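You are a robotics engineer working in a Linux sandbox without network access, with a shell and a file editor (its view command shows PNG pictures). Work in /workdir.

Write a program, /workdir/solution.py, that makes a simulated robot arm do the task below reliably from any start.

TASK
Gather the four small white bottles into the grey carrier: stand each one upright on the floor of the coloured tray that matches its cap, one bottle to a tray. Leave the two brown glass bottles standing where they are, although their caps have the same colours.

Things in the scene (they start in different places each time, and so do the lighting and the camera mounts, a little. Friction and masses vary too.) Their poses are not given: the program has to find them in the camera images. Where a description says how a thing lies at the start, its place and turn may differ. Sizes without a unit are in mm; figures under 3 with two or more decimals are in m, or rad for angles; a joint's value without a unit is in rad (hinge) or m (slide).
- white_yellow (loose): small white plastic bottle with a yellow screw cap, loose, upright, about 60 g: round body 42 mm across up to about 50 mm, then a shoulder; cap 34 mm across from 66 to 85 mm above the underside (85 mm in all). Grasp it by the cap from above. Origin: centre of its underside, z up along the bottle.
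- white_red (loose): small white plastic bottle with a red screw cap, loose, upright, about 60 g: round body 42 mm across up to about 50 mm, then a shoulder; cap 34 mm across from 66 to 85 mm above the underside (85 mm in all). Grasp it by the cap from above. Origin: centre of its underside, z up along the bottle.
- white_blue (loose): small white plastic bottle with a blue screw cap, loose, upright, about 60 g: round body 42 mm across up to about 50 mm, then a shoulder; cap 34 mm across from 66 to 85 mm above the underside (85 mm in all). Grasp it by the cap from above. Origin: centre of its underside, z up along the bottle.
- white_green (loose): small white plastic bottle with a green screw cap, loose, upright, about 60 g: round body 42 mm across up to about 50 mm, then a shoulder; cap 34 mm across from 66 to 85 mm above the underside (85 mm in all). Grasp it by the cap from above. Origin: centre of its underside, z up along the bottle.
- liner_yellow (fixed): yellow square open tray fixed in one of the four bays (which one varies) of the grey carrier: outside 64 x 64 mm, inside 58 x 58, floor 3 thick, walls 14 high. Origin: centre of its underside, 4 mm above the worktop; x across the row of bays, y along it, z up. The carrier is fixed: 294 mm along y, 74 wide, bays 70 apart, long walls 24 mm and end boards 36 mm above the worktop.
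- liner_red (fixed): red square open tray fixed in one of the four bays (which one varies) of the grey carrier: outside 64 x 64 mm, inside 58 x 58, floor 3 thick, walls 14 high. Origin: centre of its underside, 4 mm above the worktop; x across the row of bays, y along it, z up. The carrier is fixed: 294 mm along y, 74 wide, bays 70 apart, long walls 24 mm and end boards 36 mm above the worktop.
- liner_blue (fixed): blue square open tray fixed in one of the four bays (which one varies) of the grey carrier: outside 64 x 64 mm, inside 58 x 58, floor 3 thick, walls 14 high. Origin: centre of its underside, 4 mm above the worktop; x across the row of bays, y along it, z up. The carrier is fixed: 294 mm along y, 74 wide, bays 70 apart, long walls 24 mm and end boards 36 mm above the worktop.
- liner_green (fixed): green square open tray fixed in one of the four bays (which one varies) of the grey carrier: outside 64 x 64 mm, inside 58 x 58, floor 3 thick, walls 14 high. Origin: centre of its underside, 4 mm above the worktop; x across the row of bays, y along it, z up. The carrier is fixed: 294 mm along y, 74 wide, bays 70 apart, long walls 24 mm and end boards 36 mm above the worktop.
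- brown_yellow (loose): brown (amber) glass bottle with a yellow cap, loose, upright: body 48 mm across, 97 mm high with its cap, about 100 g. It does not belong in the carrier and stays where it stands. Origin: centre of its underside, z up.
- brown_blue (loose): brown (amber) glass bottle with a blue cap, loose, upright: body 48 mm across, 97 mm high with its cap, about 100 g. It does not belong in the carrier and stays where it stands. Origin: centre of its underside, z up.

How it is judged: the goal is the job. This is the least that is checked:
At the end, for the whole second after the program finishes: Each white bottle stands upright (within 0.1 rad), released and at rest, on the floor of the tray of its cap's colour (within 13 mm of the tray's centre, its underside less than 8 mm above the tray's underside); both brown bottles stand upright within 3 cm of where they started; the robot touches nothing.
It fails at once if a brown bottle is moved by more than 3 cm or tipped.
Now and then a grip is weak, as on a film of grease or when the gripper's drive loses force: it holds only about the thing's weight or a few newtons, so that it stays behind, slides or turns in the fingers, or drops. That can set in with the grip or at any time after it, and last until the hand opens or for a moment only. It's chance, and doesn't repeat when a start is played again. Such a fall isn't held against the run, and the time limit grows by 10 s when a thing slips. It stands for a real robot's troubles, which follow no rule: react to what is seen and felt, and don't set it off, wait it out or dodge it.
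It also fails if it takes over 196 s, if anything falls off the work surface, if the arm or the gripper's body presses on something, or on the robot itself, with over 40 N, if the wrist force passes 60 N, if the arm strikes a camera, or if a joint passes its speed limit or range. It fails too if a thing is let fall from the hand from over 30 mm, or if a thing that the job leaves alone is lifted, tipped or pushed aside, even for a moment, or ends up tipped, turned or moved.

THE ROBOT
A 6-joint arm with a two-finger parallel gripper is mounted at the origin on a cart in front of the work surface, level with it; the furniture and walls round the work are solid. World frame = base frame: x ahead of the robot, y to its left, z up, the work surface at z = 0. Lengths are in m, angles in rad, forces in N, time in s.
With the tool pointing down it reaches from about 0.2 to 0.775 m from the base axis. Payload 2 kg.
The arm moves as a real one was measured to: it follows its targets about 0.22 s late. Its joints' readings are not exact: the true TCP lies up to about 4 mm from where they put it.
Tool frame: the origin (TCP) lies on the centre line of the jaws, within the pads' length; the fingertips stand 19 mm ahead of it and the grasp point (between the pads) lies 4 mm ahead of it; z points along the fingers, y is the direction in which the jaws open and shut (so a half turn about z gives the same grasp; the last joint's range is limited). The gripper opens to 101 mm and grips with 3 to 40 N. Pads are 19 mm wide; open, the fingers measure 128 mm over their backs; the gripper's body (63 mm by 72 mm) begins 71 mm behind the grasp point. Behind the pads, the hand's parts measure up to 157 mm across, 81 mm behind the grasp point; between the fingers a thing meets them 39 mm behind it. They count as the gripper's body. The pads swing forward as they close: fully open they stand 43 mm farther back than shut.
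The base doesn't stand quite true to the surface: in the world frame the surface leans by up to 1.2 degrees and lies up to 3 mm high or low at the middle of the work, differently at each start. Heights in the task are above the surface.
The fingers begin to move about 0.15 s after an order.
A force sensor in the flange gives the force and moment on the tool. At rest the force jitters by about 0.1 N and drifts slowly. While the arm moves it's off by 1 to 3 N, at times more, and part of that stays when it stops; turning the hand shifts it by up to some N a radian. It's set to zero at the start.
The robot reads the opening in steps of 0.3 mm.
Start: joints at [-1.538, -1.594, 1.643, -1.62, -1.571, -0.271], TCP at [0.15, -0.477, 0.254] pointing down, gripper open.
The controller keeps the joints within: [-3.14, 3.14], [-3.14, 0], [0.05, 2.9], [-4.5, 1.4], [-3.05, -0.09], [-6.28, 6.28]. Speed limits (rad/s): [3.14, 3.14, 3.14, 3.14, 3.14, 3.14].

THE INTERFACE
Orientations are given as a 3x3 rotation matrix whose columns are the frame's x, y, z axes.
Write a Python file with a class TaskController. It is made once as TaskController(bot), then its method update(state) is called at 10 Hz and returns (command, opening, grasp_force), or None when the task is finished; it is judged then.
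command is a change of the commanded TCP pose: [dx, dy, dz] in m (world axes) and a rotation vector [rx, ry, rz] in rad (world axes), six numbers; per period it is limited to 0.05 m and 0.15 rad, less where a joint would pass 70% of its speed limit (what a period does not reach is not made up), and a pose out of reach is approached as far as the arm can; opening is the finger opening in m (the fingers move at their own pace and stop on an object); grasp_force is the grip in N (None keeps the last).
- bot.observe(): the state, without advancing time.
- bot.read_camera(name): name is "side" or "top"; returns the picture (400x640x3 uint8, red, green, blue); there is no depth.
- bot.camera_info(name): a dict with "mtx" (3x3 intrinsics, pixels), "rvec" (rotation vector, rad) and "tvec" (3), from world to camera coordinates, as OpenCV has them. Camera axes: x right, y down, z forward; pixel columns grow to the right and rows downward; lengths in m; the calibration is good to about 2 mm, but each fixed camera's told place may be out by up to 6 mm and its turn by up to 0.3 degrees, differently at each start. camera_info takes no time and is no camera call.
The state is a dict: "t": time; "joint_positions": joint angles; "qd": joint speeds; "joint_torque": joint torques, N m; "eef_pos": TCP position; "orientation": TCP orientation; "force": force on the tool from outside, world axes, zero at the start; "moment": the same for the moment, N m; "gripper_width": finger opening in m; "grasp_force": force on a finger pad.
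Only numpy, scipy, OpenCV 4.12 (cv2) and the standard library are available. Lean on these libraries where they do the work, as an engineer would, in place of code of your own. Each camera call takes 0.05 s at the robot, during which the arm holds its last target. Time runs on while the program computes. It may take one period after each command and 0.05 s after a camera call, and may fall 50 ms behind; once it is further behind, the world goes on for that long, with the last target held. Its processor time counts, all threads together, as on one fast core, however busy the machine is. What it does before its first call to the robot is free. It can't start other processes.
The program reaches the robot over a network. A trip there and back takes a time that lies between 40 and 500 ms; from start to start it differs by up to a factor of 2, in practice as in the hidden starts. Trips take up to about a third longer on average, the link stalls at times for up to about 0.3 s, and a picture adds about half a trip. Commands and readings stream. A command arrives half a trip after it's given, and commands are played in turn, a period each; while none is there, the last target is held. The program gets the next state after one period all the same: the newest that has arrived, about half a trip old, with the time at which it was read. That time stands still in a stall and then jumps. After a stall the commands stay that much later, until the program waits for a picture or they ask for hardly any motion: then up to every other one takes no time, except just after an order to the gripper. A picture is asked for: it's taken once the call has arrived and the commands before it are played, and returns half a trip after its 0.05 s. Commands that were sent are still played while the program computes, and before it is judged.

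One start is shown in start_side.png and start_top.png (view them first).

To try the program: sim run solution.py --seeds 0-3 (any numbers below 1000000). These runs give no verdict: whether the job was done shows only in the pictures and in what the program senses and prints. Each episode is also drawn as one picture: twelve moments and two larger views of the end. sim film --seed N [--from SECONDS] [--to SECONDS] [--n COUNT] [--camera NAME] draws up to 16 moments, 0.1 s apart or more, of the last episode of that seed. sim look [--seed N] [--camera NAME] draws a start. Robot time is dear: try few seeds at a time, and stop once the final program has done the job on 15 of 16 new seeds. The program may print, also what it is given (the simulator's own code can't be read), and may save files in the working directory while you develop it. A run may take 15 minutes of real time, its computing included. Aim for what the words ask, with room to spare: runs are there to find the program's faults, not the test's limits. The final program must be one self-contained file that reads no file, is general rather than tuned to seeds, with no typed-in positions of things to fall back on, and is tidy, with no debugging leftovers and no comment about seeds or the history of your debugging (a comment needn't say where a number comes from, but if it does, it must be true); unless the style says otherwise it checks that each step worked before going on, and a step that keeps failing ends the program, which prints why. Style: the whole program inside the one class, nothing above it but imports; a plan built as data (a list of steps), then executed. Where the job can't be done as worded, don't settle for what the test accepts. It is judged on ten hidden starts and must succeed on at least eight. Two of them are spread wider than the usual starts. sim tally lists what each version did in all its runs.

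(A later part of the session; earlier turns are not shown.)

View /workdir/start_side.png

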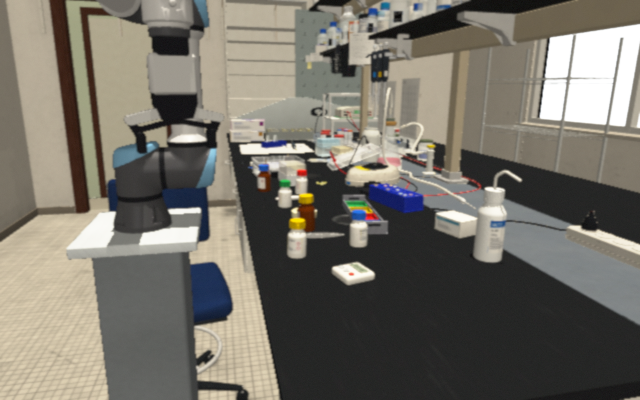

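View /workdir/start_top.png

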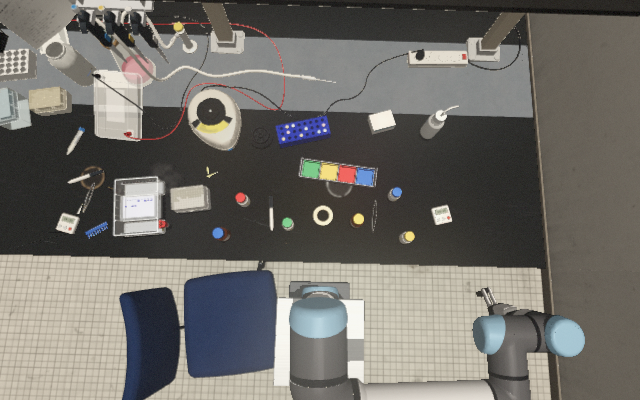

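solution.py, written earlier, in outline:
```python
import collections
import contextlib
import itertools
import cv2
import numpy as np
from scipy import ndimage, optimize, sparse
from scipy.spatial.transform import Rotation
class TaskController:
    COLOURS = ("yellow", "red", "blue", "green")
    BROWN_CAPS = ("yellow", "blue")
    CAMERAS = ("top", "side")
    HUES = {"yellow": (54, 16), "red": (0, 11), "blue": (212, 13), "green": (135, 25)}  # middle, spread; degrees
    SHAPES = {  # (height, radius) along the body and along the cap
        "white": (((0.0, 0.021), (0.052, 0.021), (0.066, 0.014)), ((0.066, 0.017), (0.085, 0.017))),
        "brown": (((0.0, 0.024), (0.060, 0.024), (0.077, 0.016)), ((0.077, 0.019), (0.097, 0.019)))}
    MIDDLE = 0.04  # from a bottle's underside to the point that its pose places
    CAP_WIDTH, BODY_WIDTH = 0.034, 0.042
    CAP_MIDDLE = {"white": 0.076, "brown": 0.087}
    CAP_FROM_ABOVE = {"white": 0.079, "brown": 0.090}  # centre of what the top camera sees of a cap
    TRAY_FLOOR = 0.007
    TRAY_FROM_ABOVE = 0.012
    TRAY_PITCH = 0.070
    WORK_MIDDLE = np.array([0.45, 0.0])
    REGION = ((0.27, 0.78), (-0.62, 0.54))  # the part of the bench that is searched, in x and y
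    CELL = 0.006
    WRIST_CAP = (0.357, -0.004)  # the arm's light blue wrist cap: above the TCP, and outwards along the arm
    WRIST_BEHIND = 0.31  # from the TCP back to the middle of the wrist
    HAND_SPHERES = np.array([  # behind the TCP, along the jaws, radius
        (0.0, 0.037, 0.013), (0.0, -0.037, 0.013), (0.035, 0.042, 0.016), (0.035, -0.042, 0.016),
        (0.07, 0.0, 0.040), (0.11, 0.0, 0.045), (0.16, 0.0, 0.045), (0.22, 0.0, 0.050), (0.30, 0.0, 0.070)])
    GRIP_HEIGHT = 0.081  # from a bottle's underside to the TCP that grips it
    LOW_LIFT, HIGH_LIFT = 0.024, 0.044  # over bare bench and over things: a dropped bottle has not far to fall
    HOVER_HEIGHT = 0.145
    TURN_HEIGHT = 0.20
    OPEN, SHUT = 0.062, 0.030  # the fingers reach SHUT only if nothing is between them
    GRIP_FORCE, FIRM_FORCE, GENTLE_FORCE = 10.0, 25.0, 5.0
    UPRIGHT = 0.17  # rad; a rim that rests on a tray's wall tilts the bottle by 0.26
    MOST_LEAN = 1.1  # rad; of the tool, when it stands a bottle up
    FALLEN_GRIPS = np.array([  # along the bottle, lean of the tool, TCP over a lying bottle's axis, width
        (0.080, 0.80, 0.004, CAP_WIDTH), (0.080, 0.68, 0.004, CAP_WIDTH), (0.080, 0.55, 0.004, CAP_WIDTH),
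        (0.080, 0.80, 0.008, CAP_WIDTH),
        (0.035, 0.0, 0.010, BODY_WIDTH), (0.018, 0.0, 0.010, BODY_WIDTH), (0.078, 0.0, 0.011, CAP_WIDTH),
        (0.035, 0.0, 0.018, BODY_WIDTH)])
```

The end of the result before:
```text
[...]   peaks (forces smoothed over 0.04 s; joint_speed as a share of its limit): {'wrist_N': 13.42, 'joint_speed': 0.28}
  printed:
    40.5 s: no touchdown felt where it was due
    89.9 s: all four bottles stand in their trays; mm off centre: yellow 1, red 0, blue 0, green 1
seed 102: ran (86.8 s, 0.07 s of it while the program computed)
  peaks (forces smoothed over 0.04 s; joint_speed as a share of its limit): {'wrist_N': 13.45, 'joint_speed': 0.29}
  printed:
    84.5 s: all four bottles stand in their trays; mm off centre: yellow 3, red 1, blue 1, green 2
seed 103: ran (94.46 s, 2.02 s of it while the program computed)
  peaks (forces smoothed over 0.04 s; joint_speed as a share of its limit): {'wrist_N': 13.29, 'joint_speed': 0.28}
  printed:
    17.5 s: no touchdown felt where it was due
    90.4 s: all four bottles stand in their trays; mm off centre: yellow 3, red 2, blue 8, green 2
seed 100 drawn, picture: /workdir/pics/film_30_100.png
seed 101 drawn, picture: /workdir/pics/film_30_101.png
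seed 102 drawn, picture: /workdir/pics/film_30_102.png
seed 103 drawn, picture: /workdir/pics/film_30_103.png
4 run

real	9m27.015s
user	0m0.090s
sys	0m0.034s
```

```bash
cd /workdir; cat > ends.py <<'E'
import sys,glob,cv2,numpy as np
rows=[]
for s in sys.argv[1:]:
    f=max(glob.glob(f'pics/film_*_{s}.png'),key=lambda f:int(f.split('_')[1]));p=cv2.imread(f)
    a=cv2.resize(p[815:965,150:470],None,fx=3,fy=3,interpolation=cv2.INTER_CUBIC);b=cv2.resize(p[835:985,810:1050],None,fx=3,fy=3,interpolation=cv2.INTER_CUBIC)
    r=np.hstack([a,b]);cv2.putText(r,s,(5,25),0,1,(255,255,255),2);rows.append(r)
cv2.imwrite('v.png',np.vstack(rows))
E
python3 ends.py 100 101 102 103
```

View /workdir/v.png

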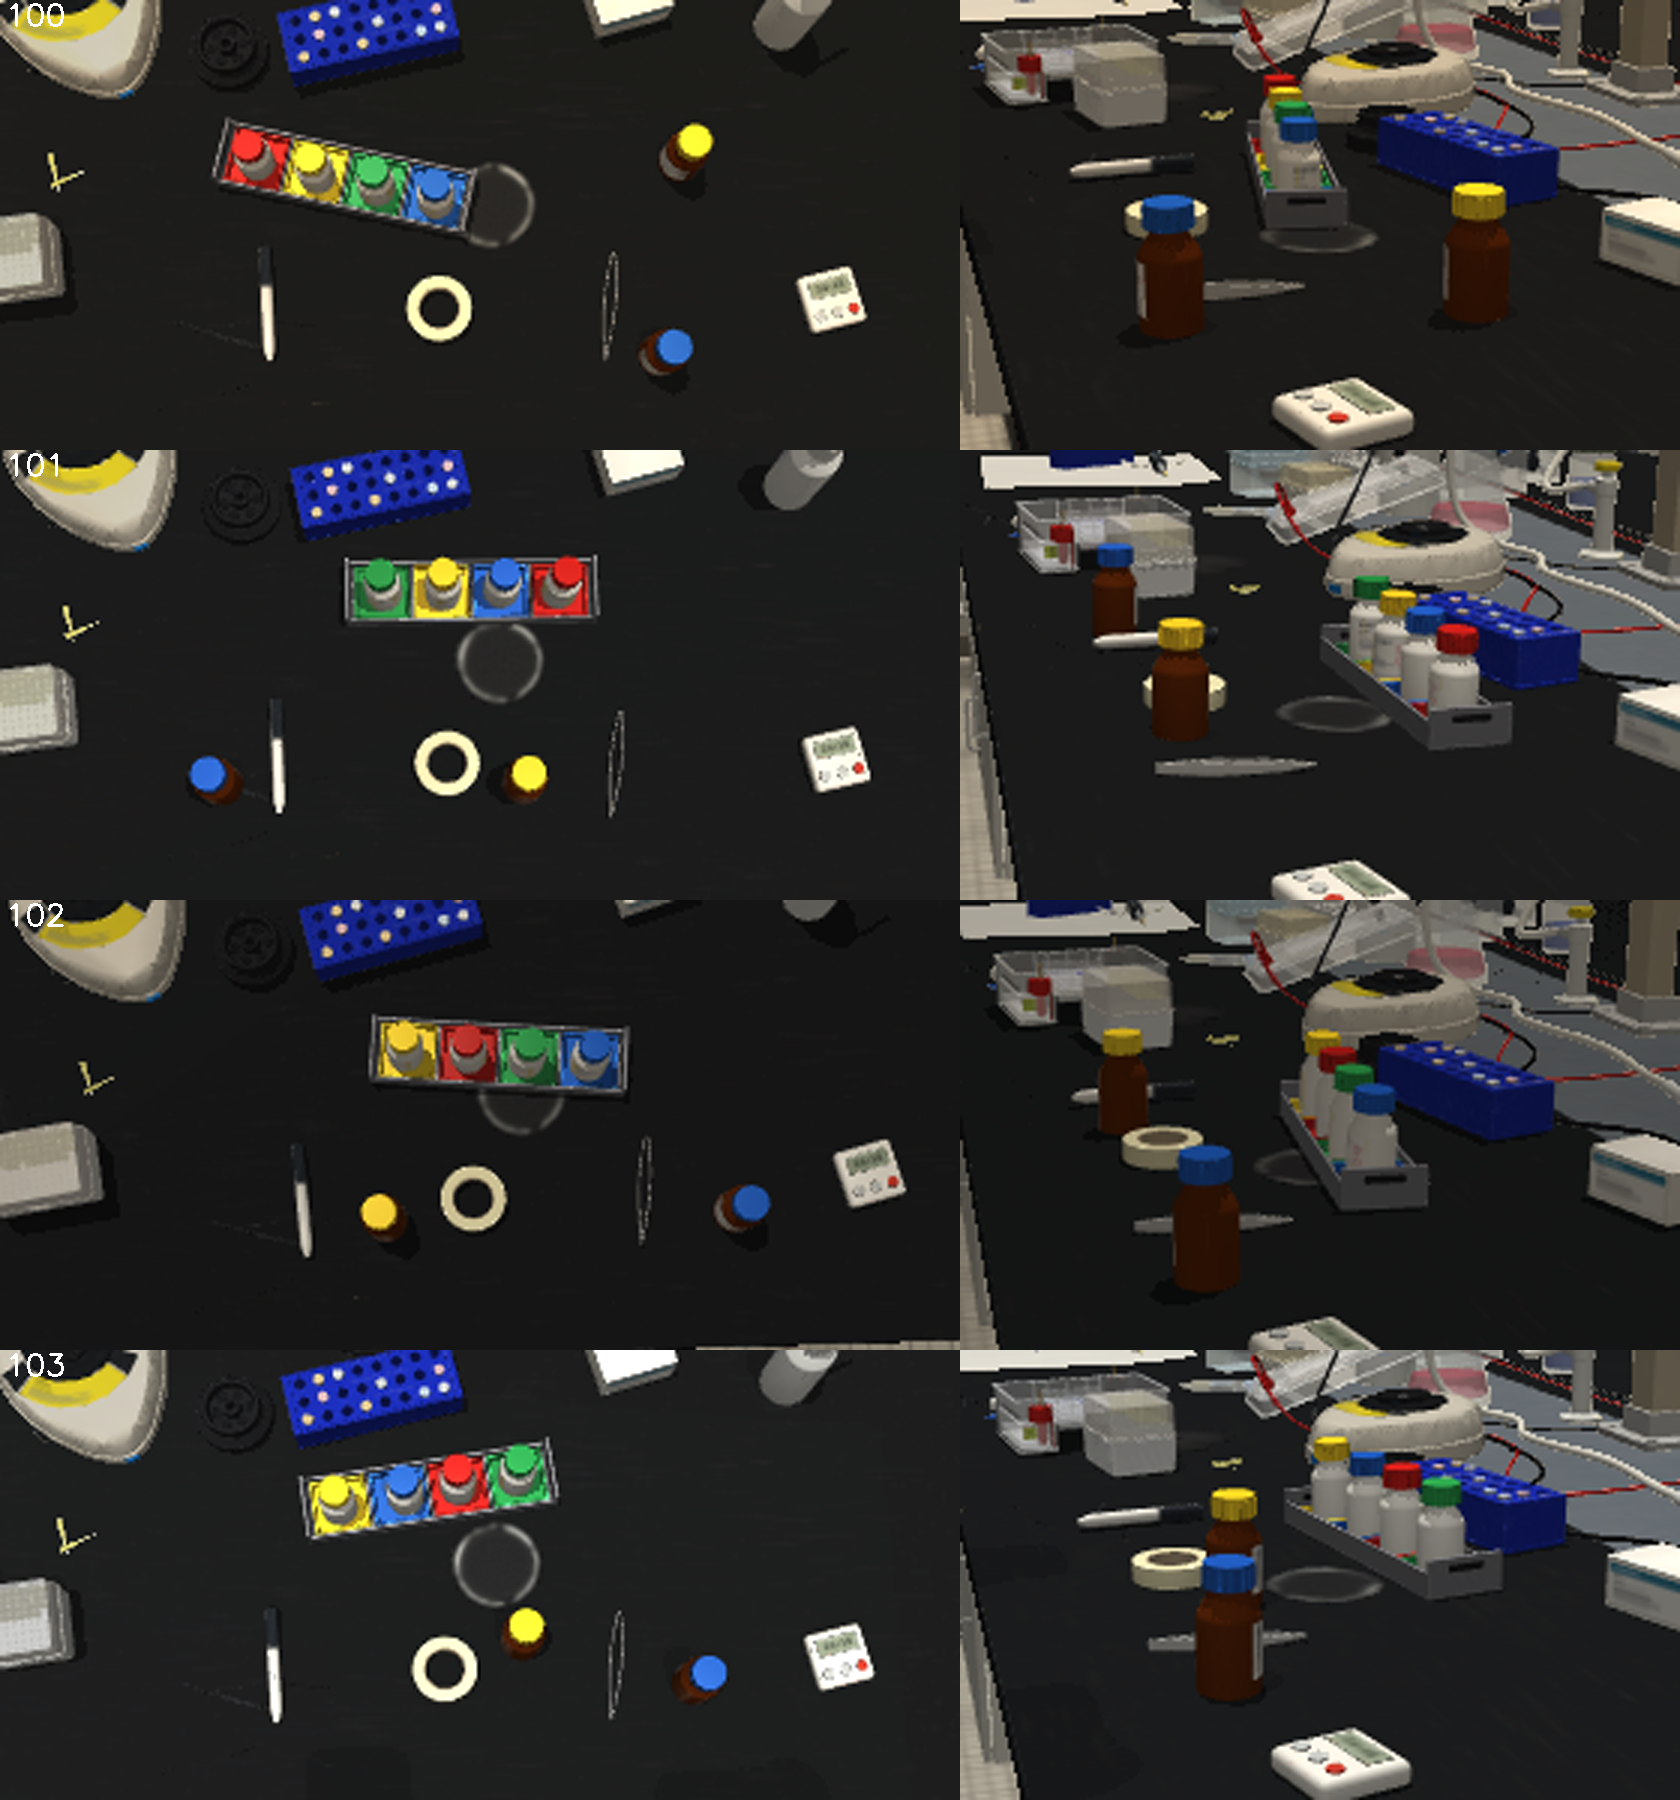

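```bash
cd /workdir; md5sum solution.py; sim run solution.py --seeds 104-107 | grep -v drawn; python3 ends.py 104 105 106 107; cp v.png v1.png; sim run solution.py --seeds 108-111 | grep -v drawn; python3 ends.py 108 109 110 111
```

View /workdir/v1.png

View /workdir/v.png

```text
67fe99ae91a36827793d910aa0002eed  solution.py
seed 104: ran (83.94 s, 0.13 s of it while the program computed)
  peaks (forces smoothed over 0.04 s; joint_speed as a share of its limit): {'wrist_N': 13.12, 'joint_speed': 0.29}
  printed:
    81.7 s: all four bottles stand in their trays; mm off centre: yellow 2, red 3, blue 2, green 3
seed 105: ran (95.92 s, 0.09 s of it while the program computed)
  peaks (forces smoothed over 0.04 s; joint_speed as a share of its limit): {'wrist_N': 13.59, 'joint_speed': 0.27}
  printed:
    93.0 s: all four bottles stand in their trays; mm off centre: yellow 1, red 1, blue 1, green 1
seed 106: ran (88.08 s, 0.09 s of it while the program computed)
  peaks (forces smoothed over 0.04 s; joint_speed as a share of its limit): {'wrist_N': 12.2, 'joint_speed': 0.28}
  printed:
    39.6 s: no touchdown felt where it was due
    85.7 s: all four bottles stand in their trays; mm off centre: yellow 1, red 1, blue 1, green 2
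seed 107: ran (97.52 s, 0.1 s of it while the program computed)
  peaks (forces smoothed over 0.04 s; joint_speed as a share of its limit): {'wrist_N': 13.51, 'joint_speed': 0.3}
  printed:
    30.6 s: the grip is weak, gripping again
    64.2 s: no touchdown felt where it was due
    94.7 s: all four bottles stand in their trays; mm off centre: yellow 1, red 1, blue 2, green 2
4 run
seed 108: ran (104.52 s, 0.11 s of it while the program computed)
  peaks (forces smoothed over 0.04 s; joint_speed as a share of its limit): {'wrist_N': 13.03, 'joint_speed': 0.29}
  printed:
    32.5 s: the grip is weak, gripping again
    34.2 s: the grip is weak, gripping again
    35.9 s: the grip is weak, gripping again
    36.6 s: 'pick blue' failed: the grip stays weak
    101.9 s: all four bottles stand in their trays; mm off centre: yellow 2, red 3, blue 0, green 1
seed 109: ran (98.37 s, 2.01 s of it while the program computed)
  peaks (forces smoothed over 0.04 s; joint_speed as a share of its limit): {'wrist_N': 13.35, 'joint_speed': 0.29}
  printed:
    68.6 s: no touchdown felt where it was due
    95.4 s: all four bottles stand in their trays; mm off centre: yellow 2, red 3, blue 1, green 2
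seed 110: ran (92.13 s, 0.07 s of it while the program computed)
  peaks (forces smoothed over 0.04 s; joint_speed as a share of its limit): {'wrist_N': 13.03, 'joint_speed': 0.29}
  printed:
    89.6 s: all four bottles stand in their trays; mm off centre: yellow 1, red 3, blue 0, green 1
seed 111: ran (91.75 s, 2.06 s of it while the program computed)
  peaks (forces smoothed over 0.04 s; joint_speed as a share of its limit): {'wrist_N': 13.57, 'joint_speed': 0.29}
  printed:
    89.4 s: all four bottles stand in their trays; mm off centre: yellow 1, red 2, blue 2, green 2
4 run
```

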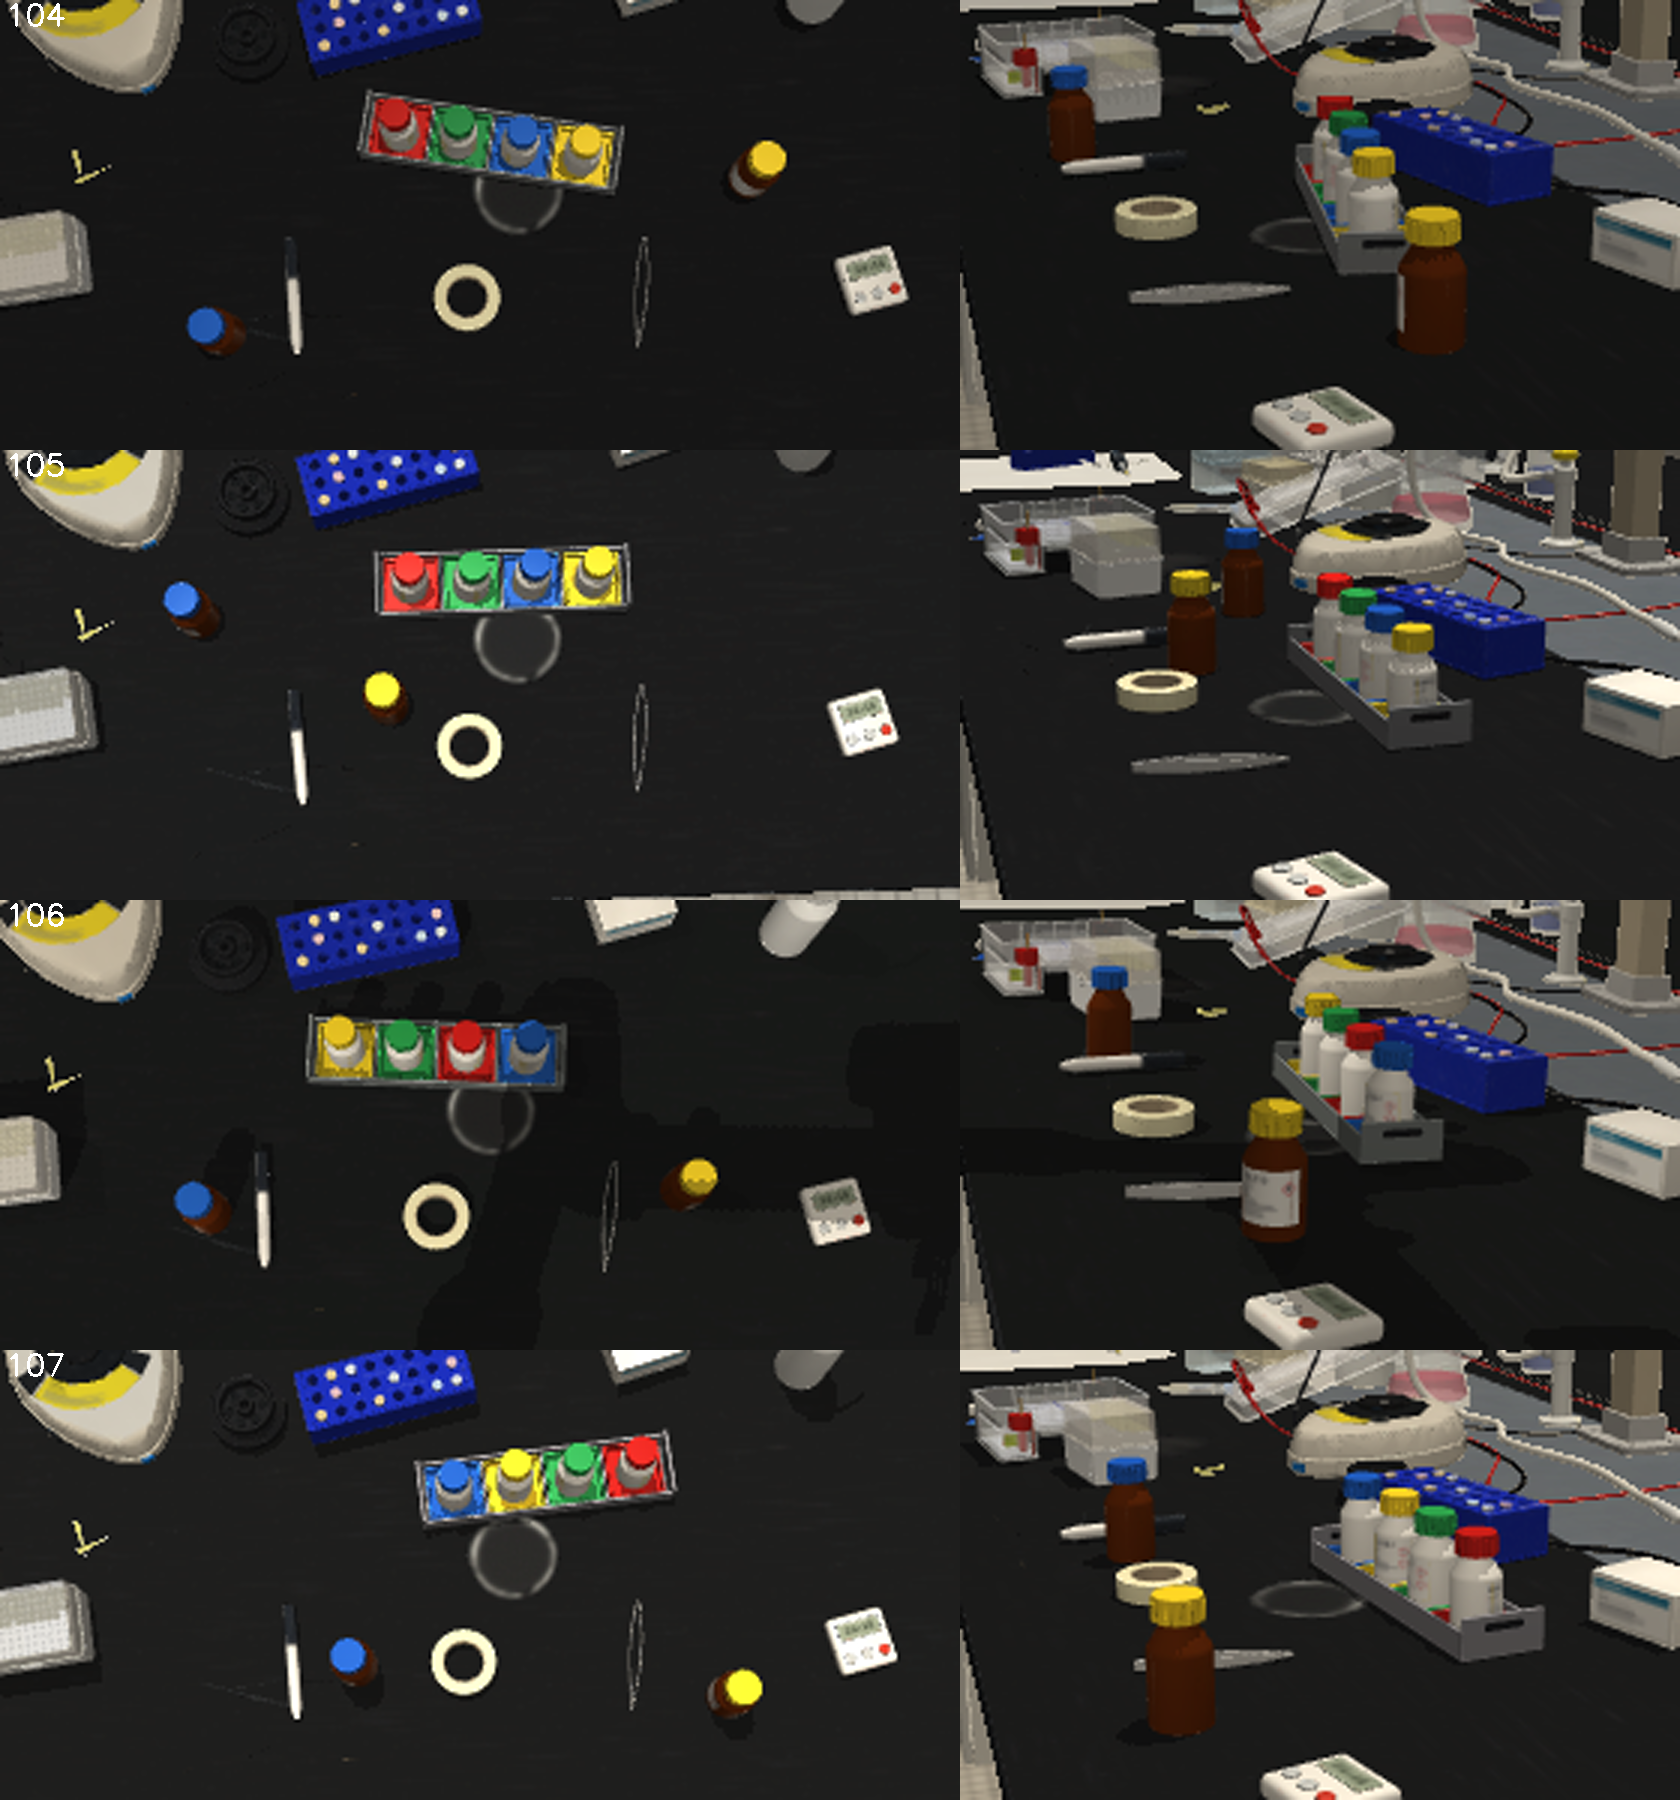

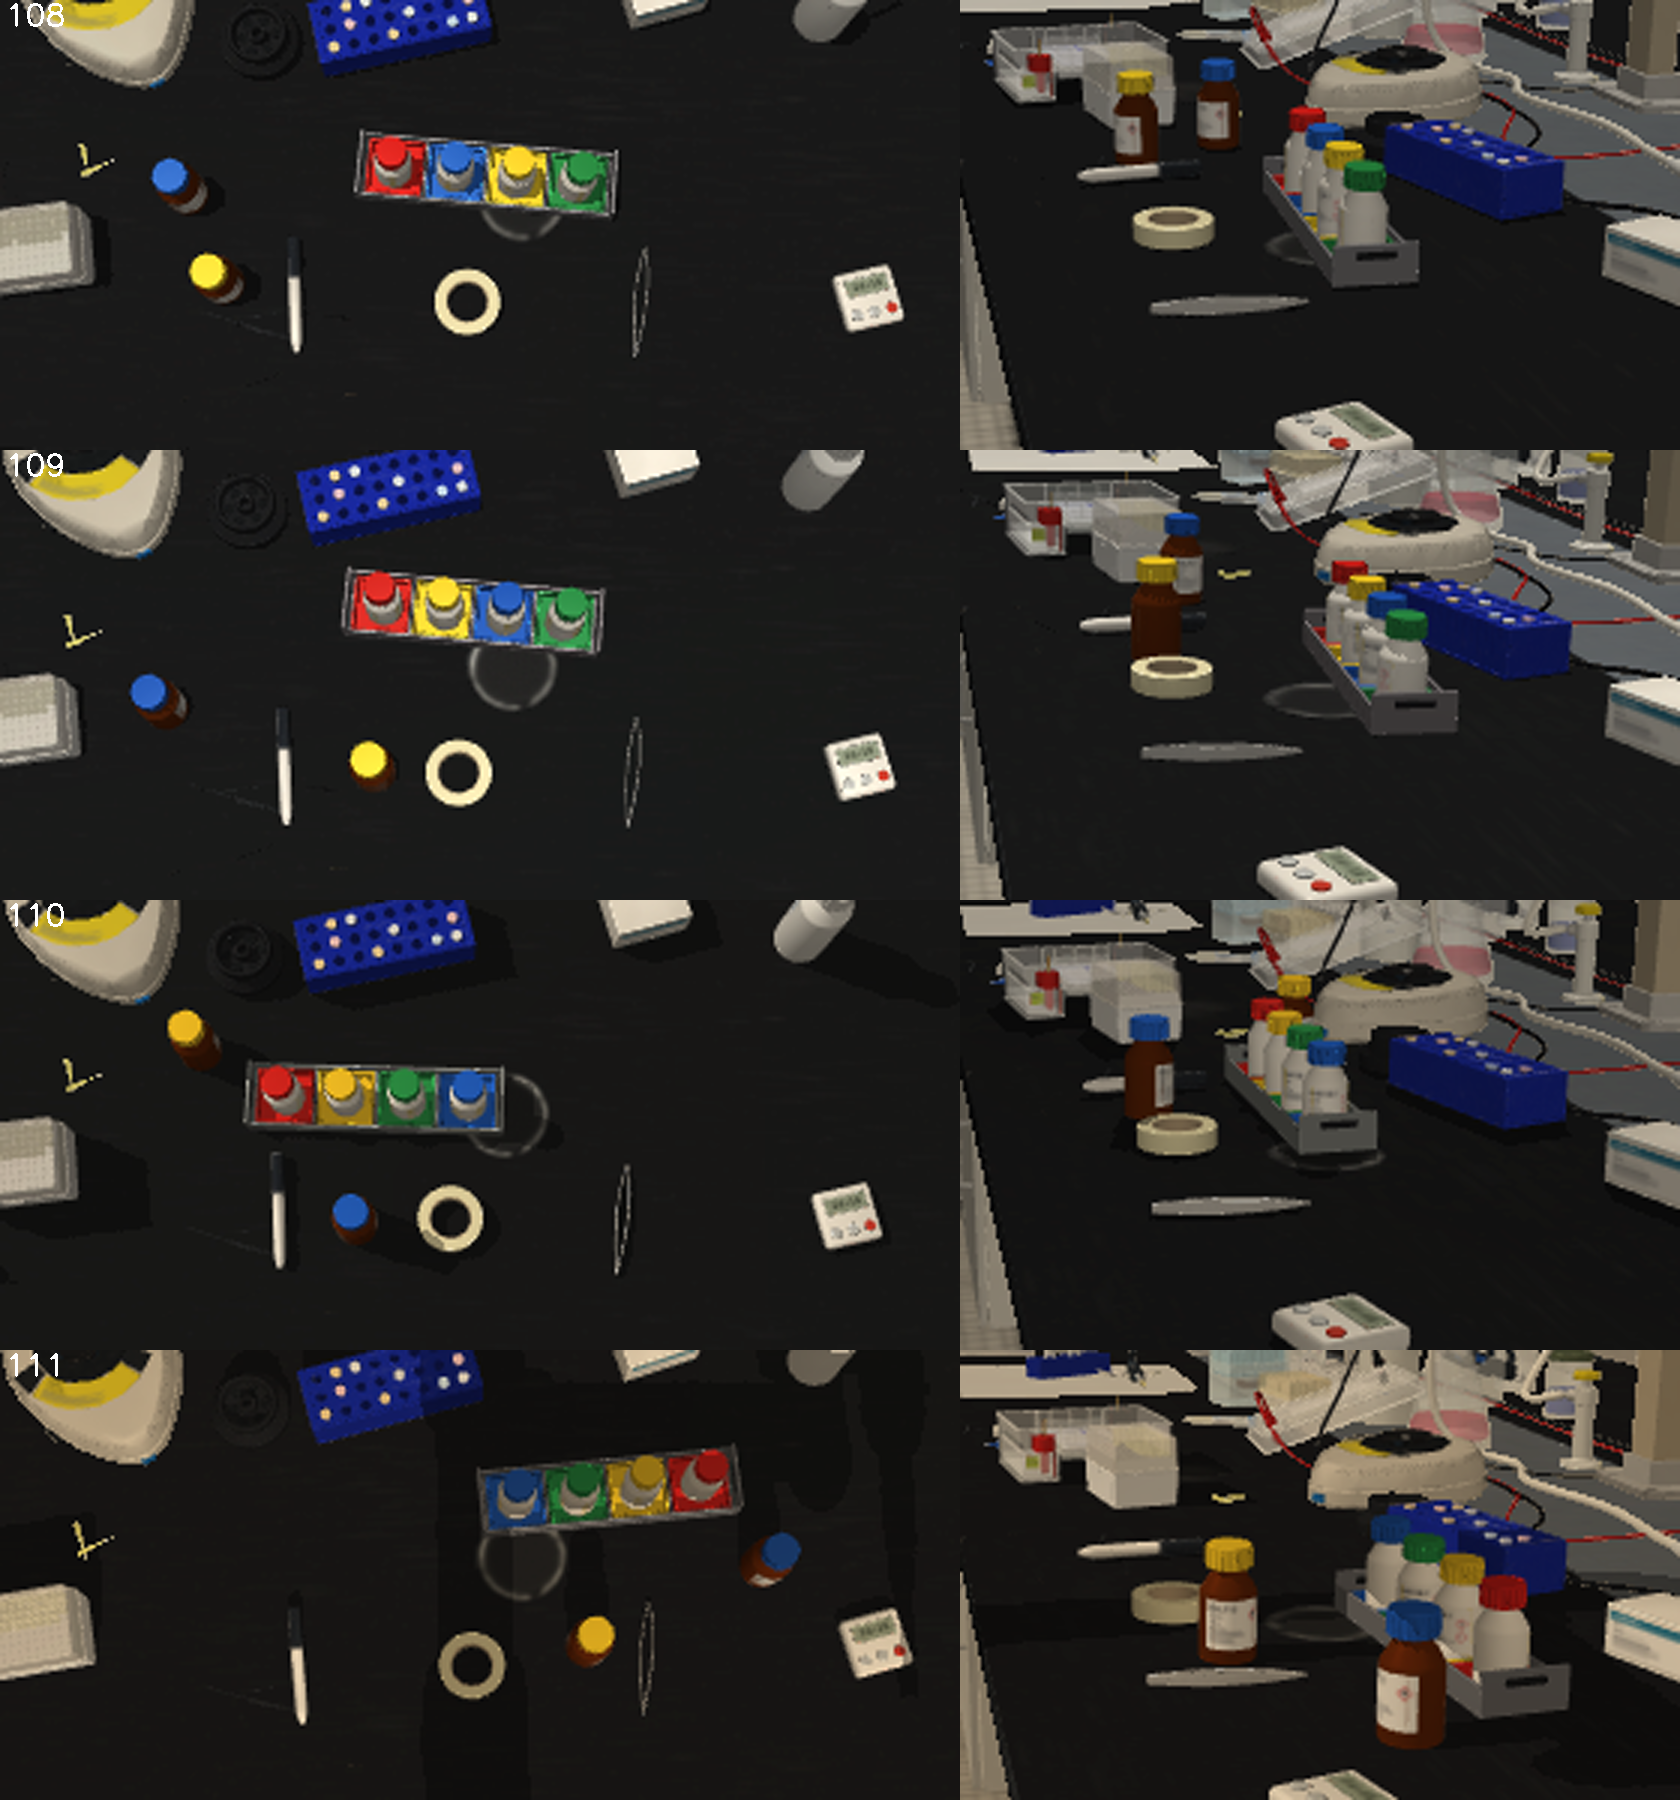

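```bash
cd /workdir; sim run solution.py --seeds 112-115 | grep -v drawn; python3 ends.py 112 113 114 115; for s in 106 111 $(seq 200 269); do sim look --seed $s --camera top; done > looks2.txt; python3 - <<'E'
import cv2,numpy as np,re,pickle,glob
from solution import TaskController as T
d=pickle.load(open(sorted(glob.glob('data/b1/*'))[0],'rb'))
class B:
    def camera_info(s,n): return d['info'][n]
t=T(B());out=[]
for f in re.findall(r'(/\S+png)',open('looks2.txt').read()):
    p=cv2.imread(f)[...,::-1].copy();t.pictures={'top':p}
    caps=[[q for q in t.patches(c,.079,.00065,.0017) if q[2]>.9] for c in T.COLOURS]
    try: t.find_trays();ok=1
    except T.StepFailed: ok=0
    if [len(c) for c in caps]!=[2,1,2,1] or not ok: print('PROBLEM',f,ok,[[(q[1].round(2),round(q[2],2)) for q in c] for c in caps])
    out.append((min(float(t.colour_map(p,c)[int(q[0][1]),int(q[0][0])]) for c,l in zip(T.COLOURS,caps) for q in l),round(min(q[2] for l in caps for q in l),2),f[-8:]))
print(len(out),sorted(out)[:6],min(o[1] for o in out))
E
```

View /workdir/v.png

```text
seed 112: ran (89.19 s, 1.75 s of it while the program computed)
  peaks (forces smoothed over 0.04 s; joint_speed as a share of its limit): {'wrist_N': 12.82, 'joint_speed': 0.28}
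  printed:
    86.8 s: all four bottles stand in their trays; mm off centre: yellow 1, red 2, blue 1, green 0
seed 113: ran (94.99 s, 0.17 s of it while the program computed)
  peaks (forces smoothed over 0.04 s; joint_speed as a share of its limit): {'wrist_N': 13.48, 'joint_speed': 0.28}
  printed:
    10.7 s: the grip is weak, gripping again
    32.7 s: the grip is weak, gripping again
    92.2 s: all four bottles stand in their trays; mm off centre: yellow 2, red 1, blue 0, green 1
seed 114: ran (88.38 s, 0.1 s of it while the program computed)
  peaks (forces smoothed over 0.04 s; joint_speed as a share of its limit): {'wrist_N': 12.55, 'joint_speed': 0.36}
  printed:
    10.6 s: the grip is weak, gripping again
    85.6 s: all four bottles stand in their trays; mm off centre: yellow 2, red 1, blue 2, green 2
seed 115: ran (90.26 s, 0.15 s of it while the program computed)
  peaks (forces smoothed over 0.04 s; joint_speed as a share of its limit): {'wrist_N': 13.77, 'joint_speed': 0.28}
  printed:
    17.6 s: no touchdown felt where it was due
    87.5 s: all four bottles stand in their trays; mm off centre: yellow 0, red 1, blue 0, green 2
4 run
72 [(65.0, 0.96, 'k_84.png'), (69.0, 0.96, 'k_49.png'), (72.0, 0.97, '_100.png'), (73.0, 0.97, 'k_95.png'), (74.0, 0.96, '_103.png'), (74.0, 0.96, 'k_73.png')] 0.95
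```

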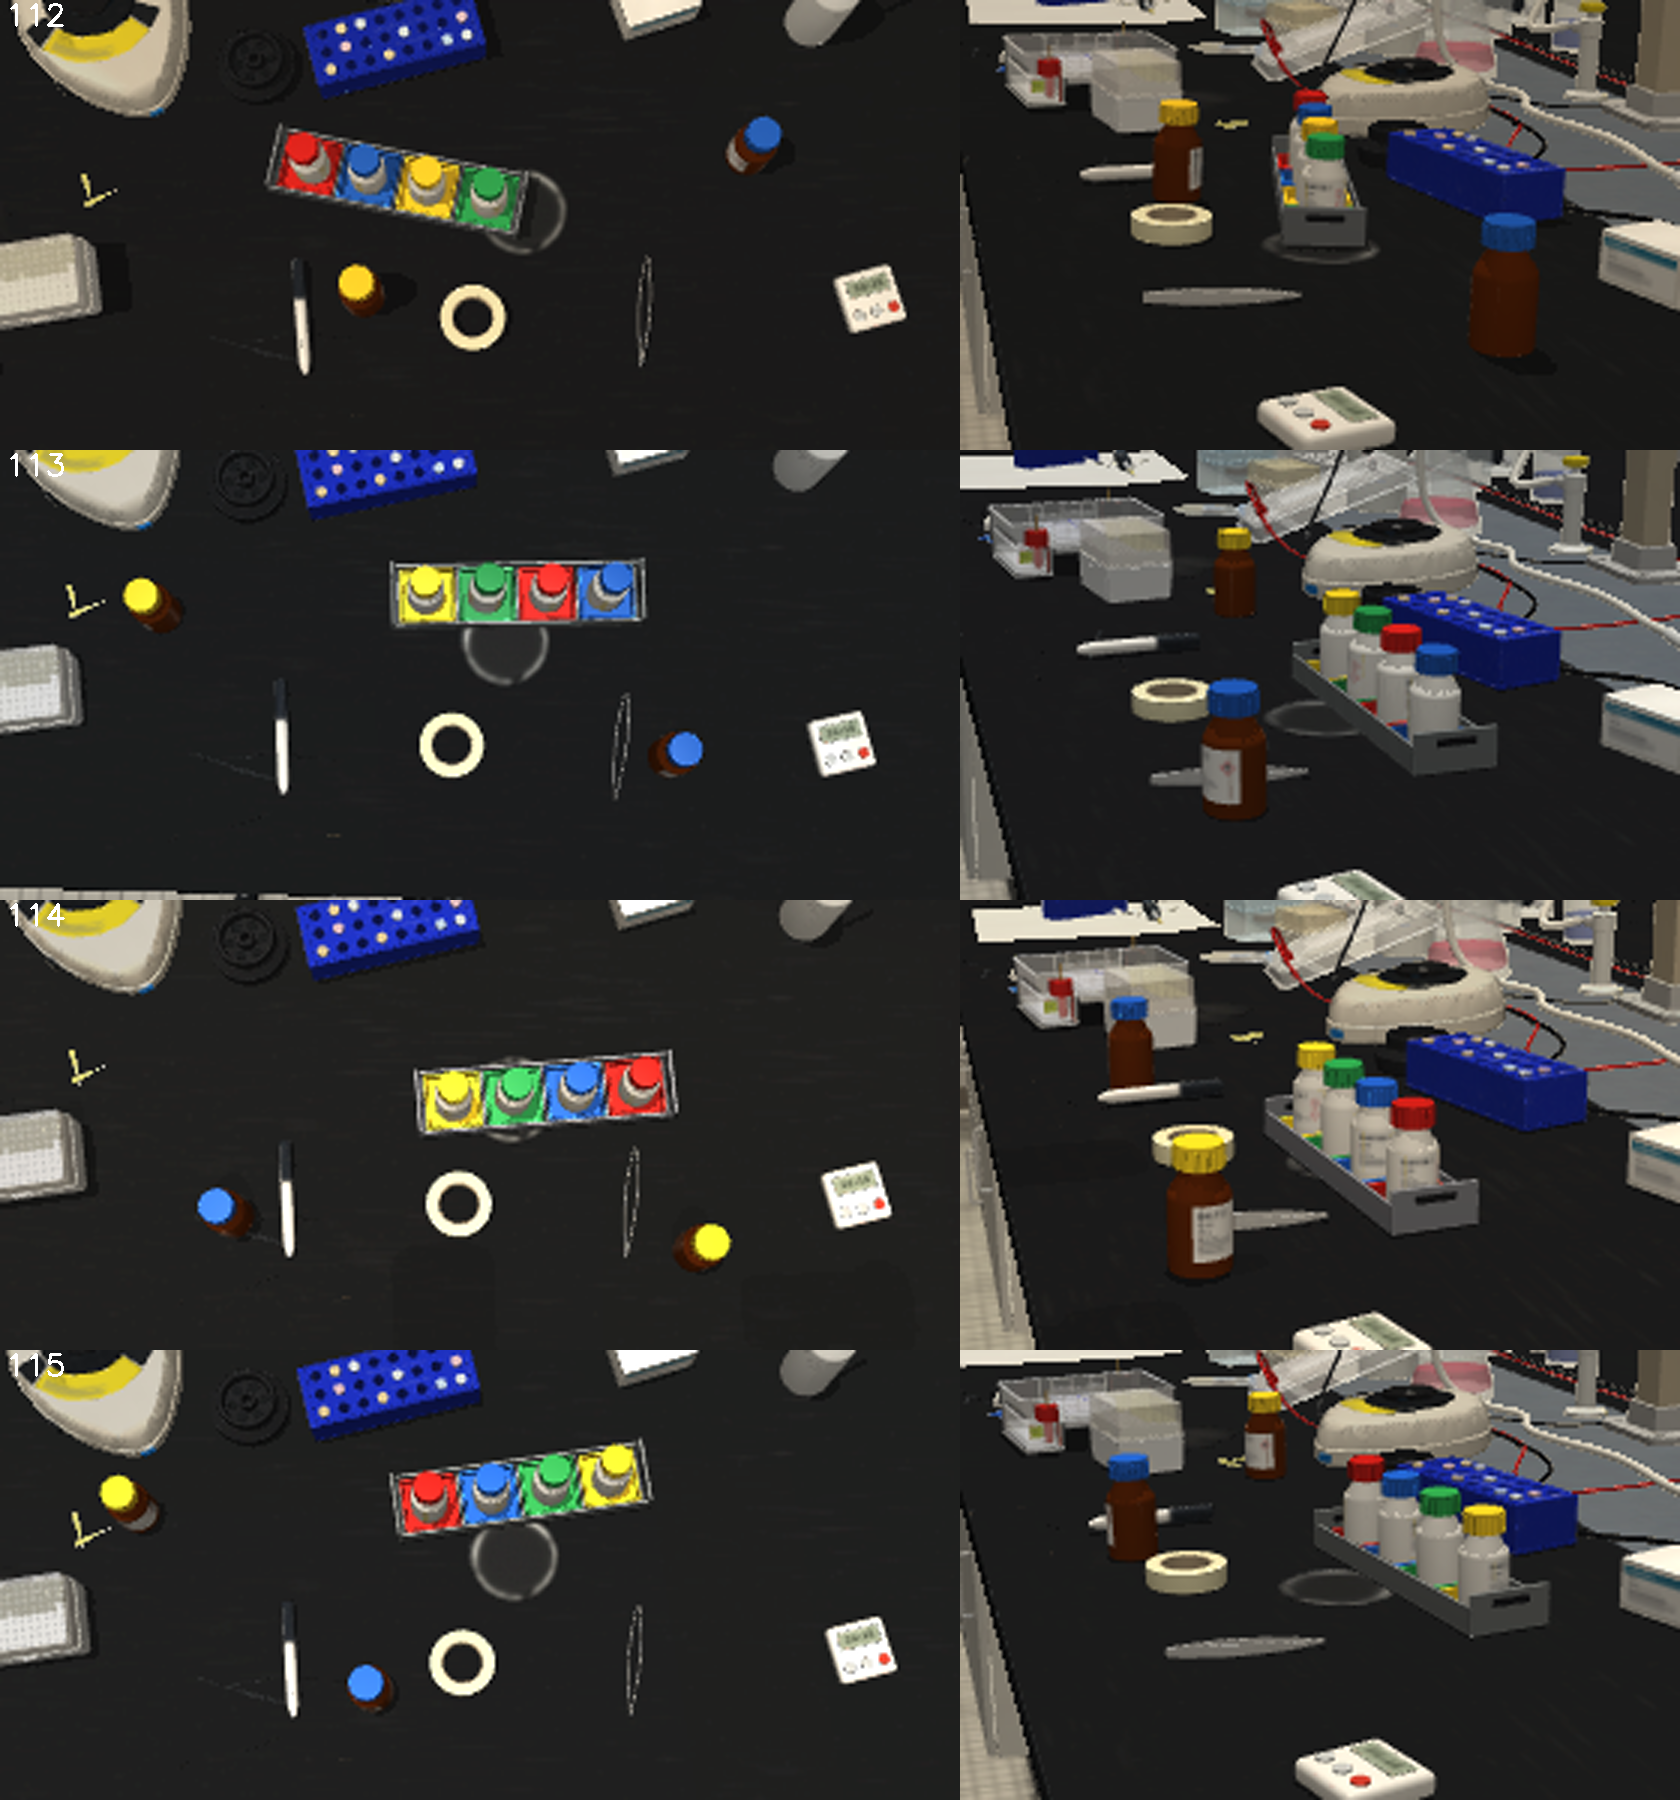

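```bash
cd /workdir; md5sum solution.py; sim tally; grep -n "print(\|seed" solution.py
```

```text
67fe99ae91a36827793d910aa0002eed  solution.py
version 1, grab.py: 2 runs, on seeds 0-1; peak wrist force 0 N, highest fall 0 mm, largest shift of a thing to be left alone 0 mm
version 2, probe.py: 1 runs, on seeds 1; peak wrist force 0 N, highest fall 0 mm, largest shift of a thing to be left alone 0 mm
version 3, dev.py: 2 runs, on seeds 0-1; peak wrist force 34 N, highest fall 13 mm, largest shift of a thing to be left alone 0 mm
version 4, dev.py: 4 runs, on seeds 2-5; peak wrist force 3 N, highest fall 0 mm, largest shift of a thing to be left alone 0 mm
version 5, dev.py: 4 runs, on seeds 0-3; peak wrist force 25 N, highest fall 0 mm, largest shift of a thing to be left alone 0 mm
version 6, dev.py: 4 runs, on seeds 4-7; peak wrist force 60 N, highest fall 6 mm, largest shift of a thing to be left alone 0 mm
version 7, dev.py: 4 runs, on seeds 4-5,8-9; peak wrist force 23 N, highest fall 1 mm, largest shift of a thing to be left alone 0 mm
version 8, dev.py: 3 runs, on seeds 10-12; peak wrist force 28 N, highest fall 29 mm, largest shift of a thing to be left alone 0 mm
version 9, dev.py: 2 runs, on seeds 10,12; peak wrist force 29 N, highest fall 30 mm, largest shift of a thing to be left alone 0 mm
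version 10, solution.py as it stands: 16 runs, on seeds 100-115; peak wrist force 14 N, highest fall 1 mm, largest shift of a thing to be left alone 0 mm
131:        print(f"{self.state['t']:.1f} s: {text}")
```

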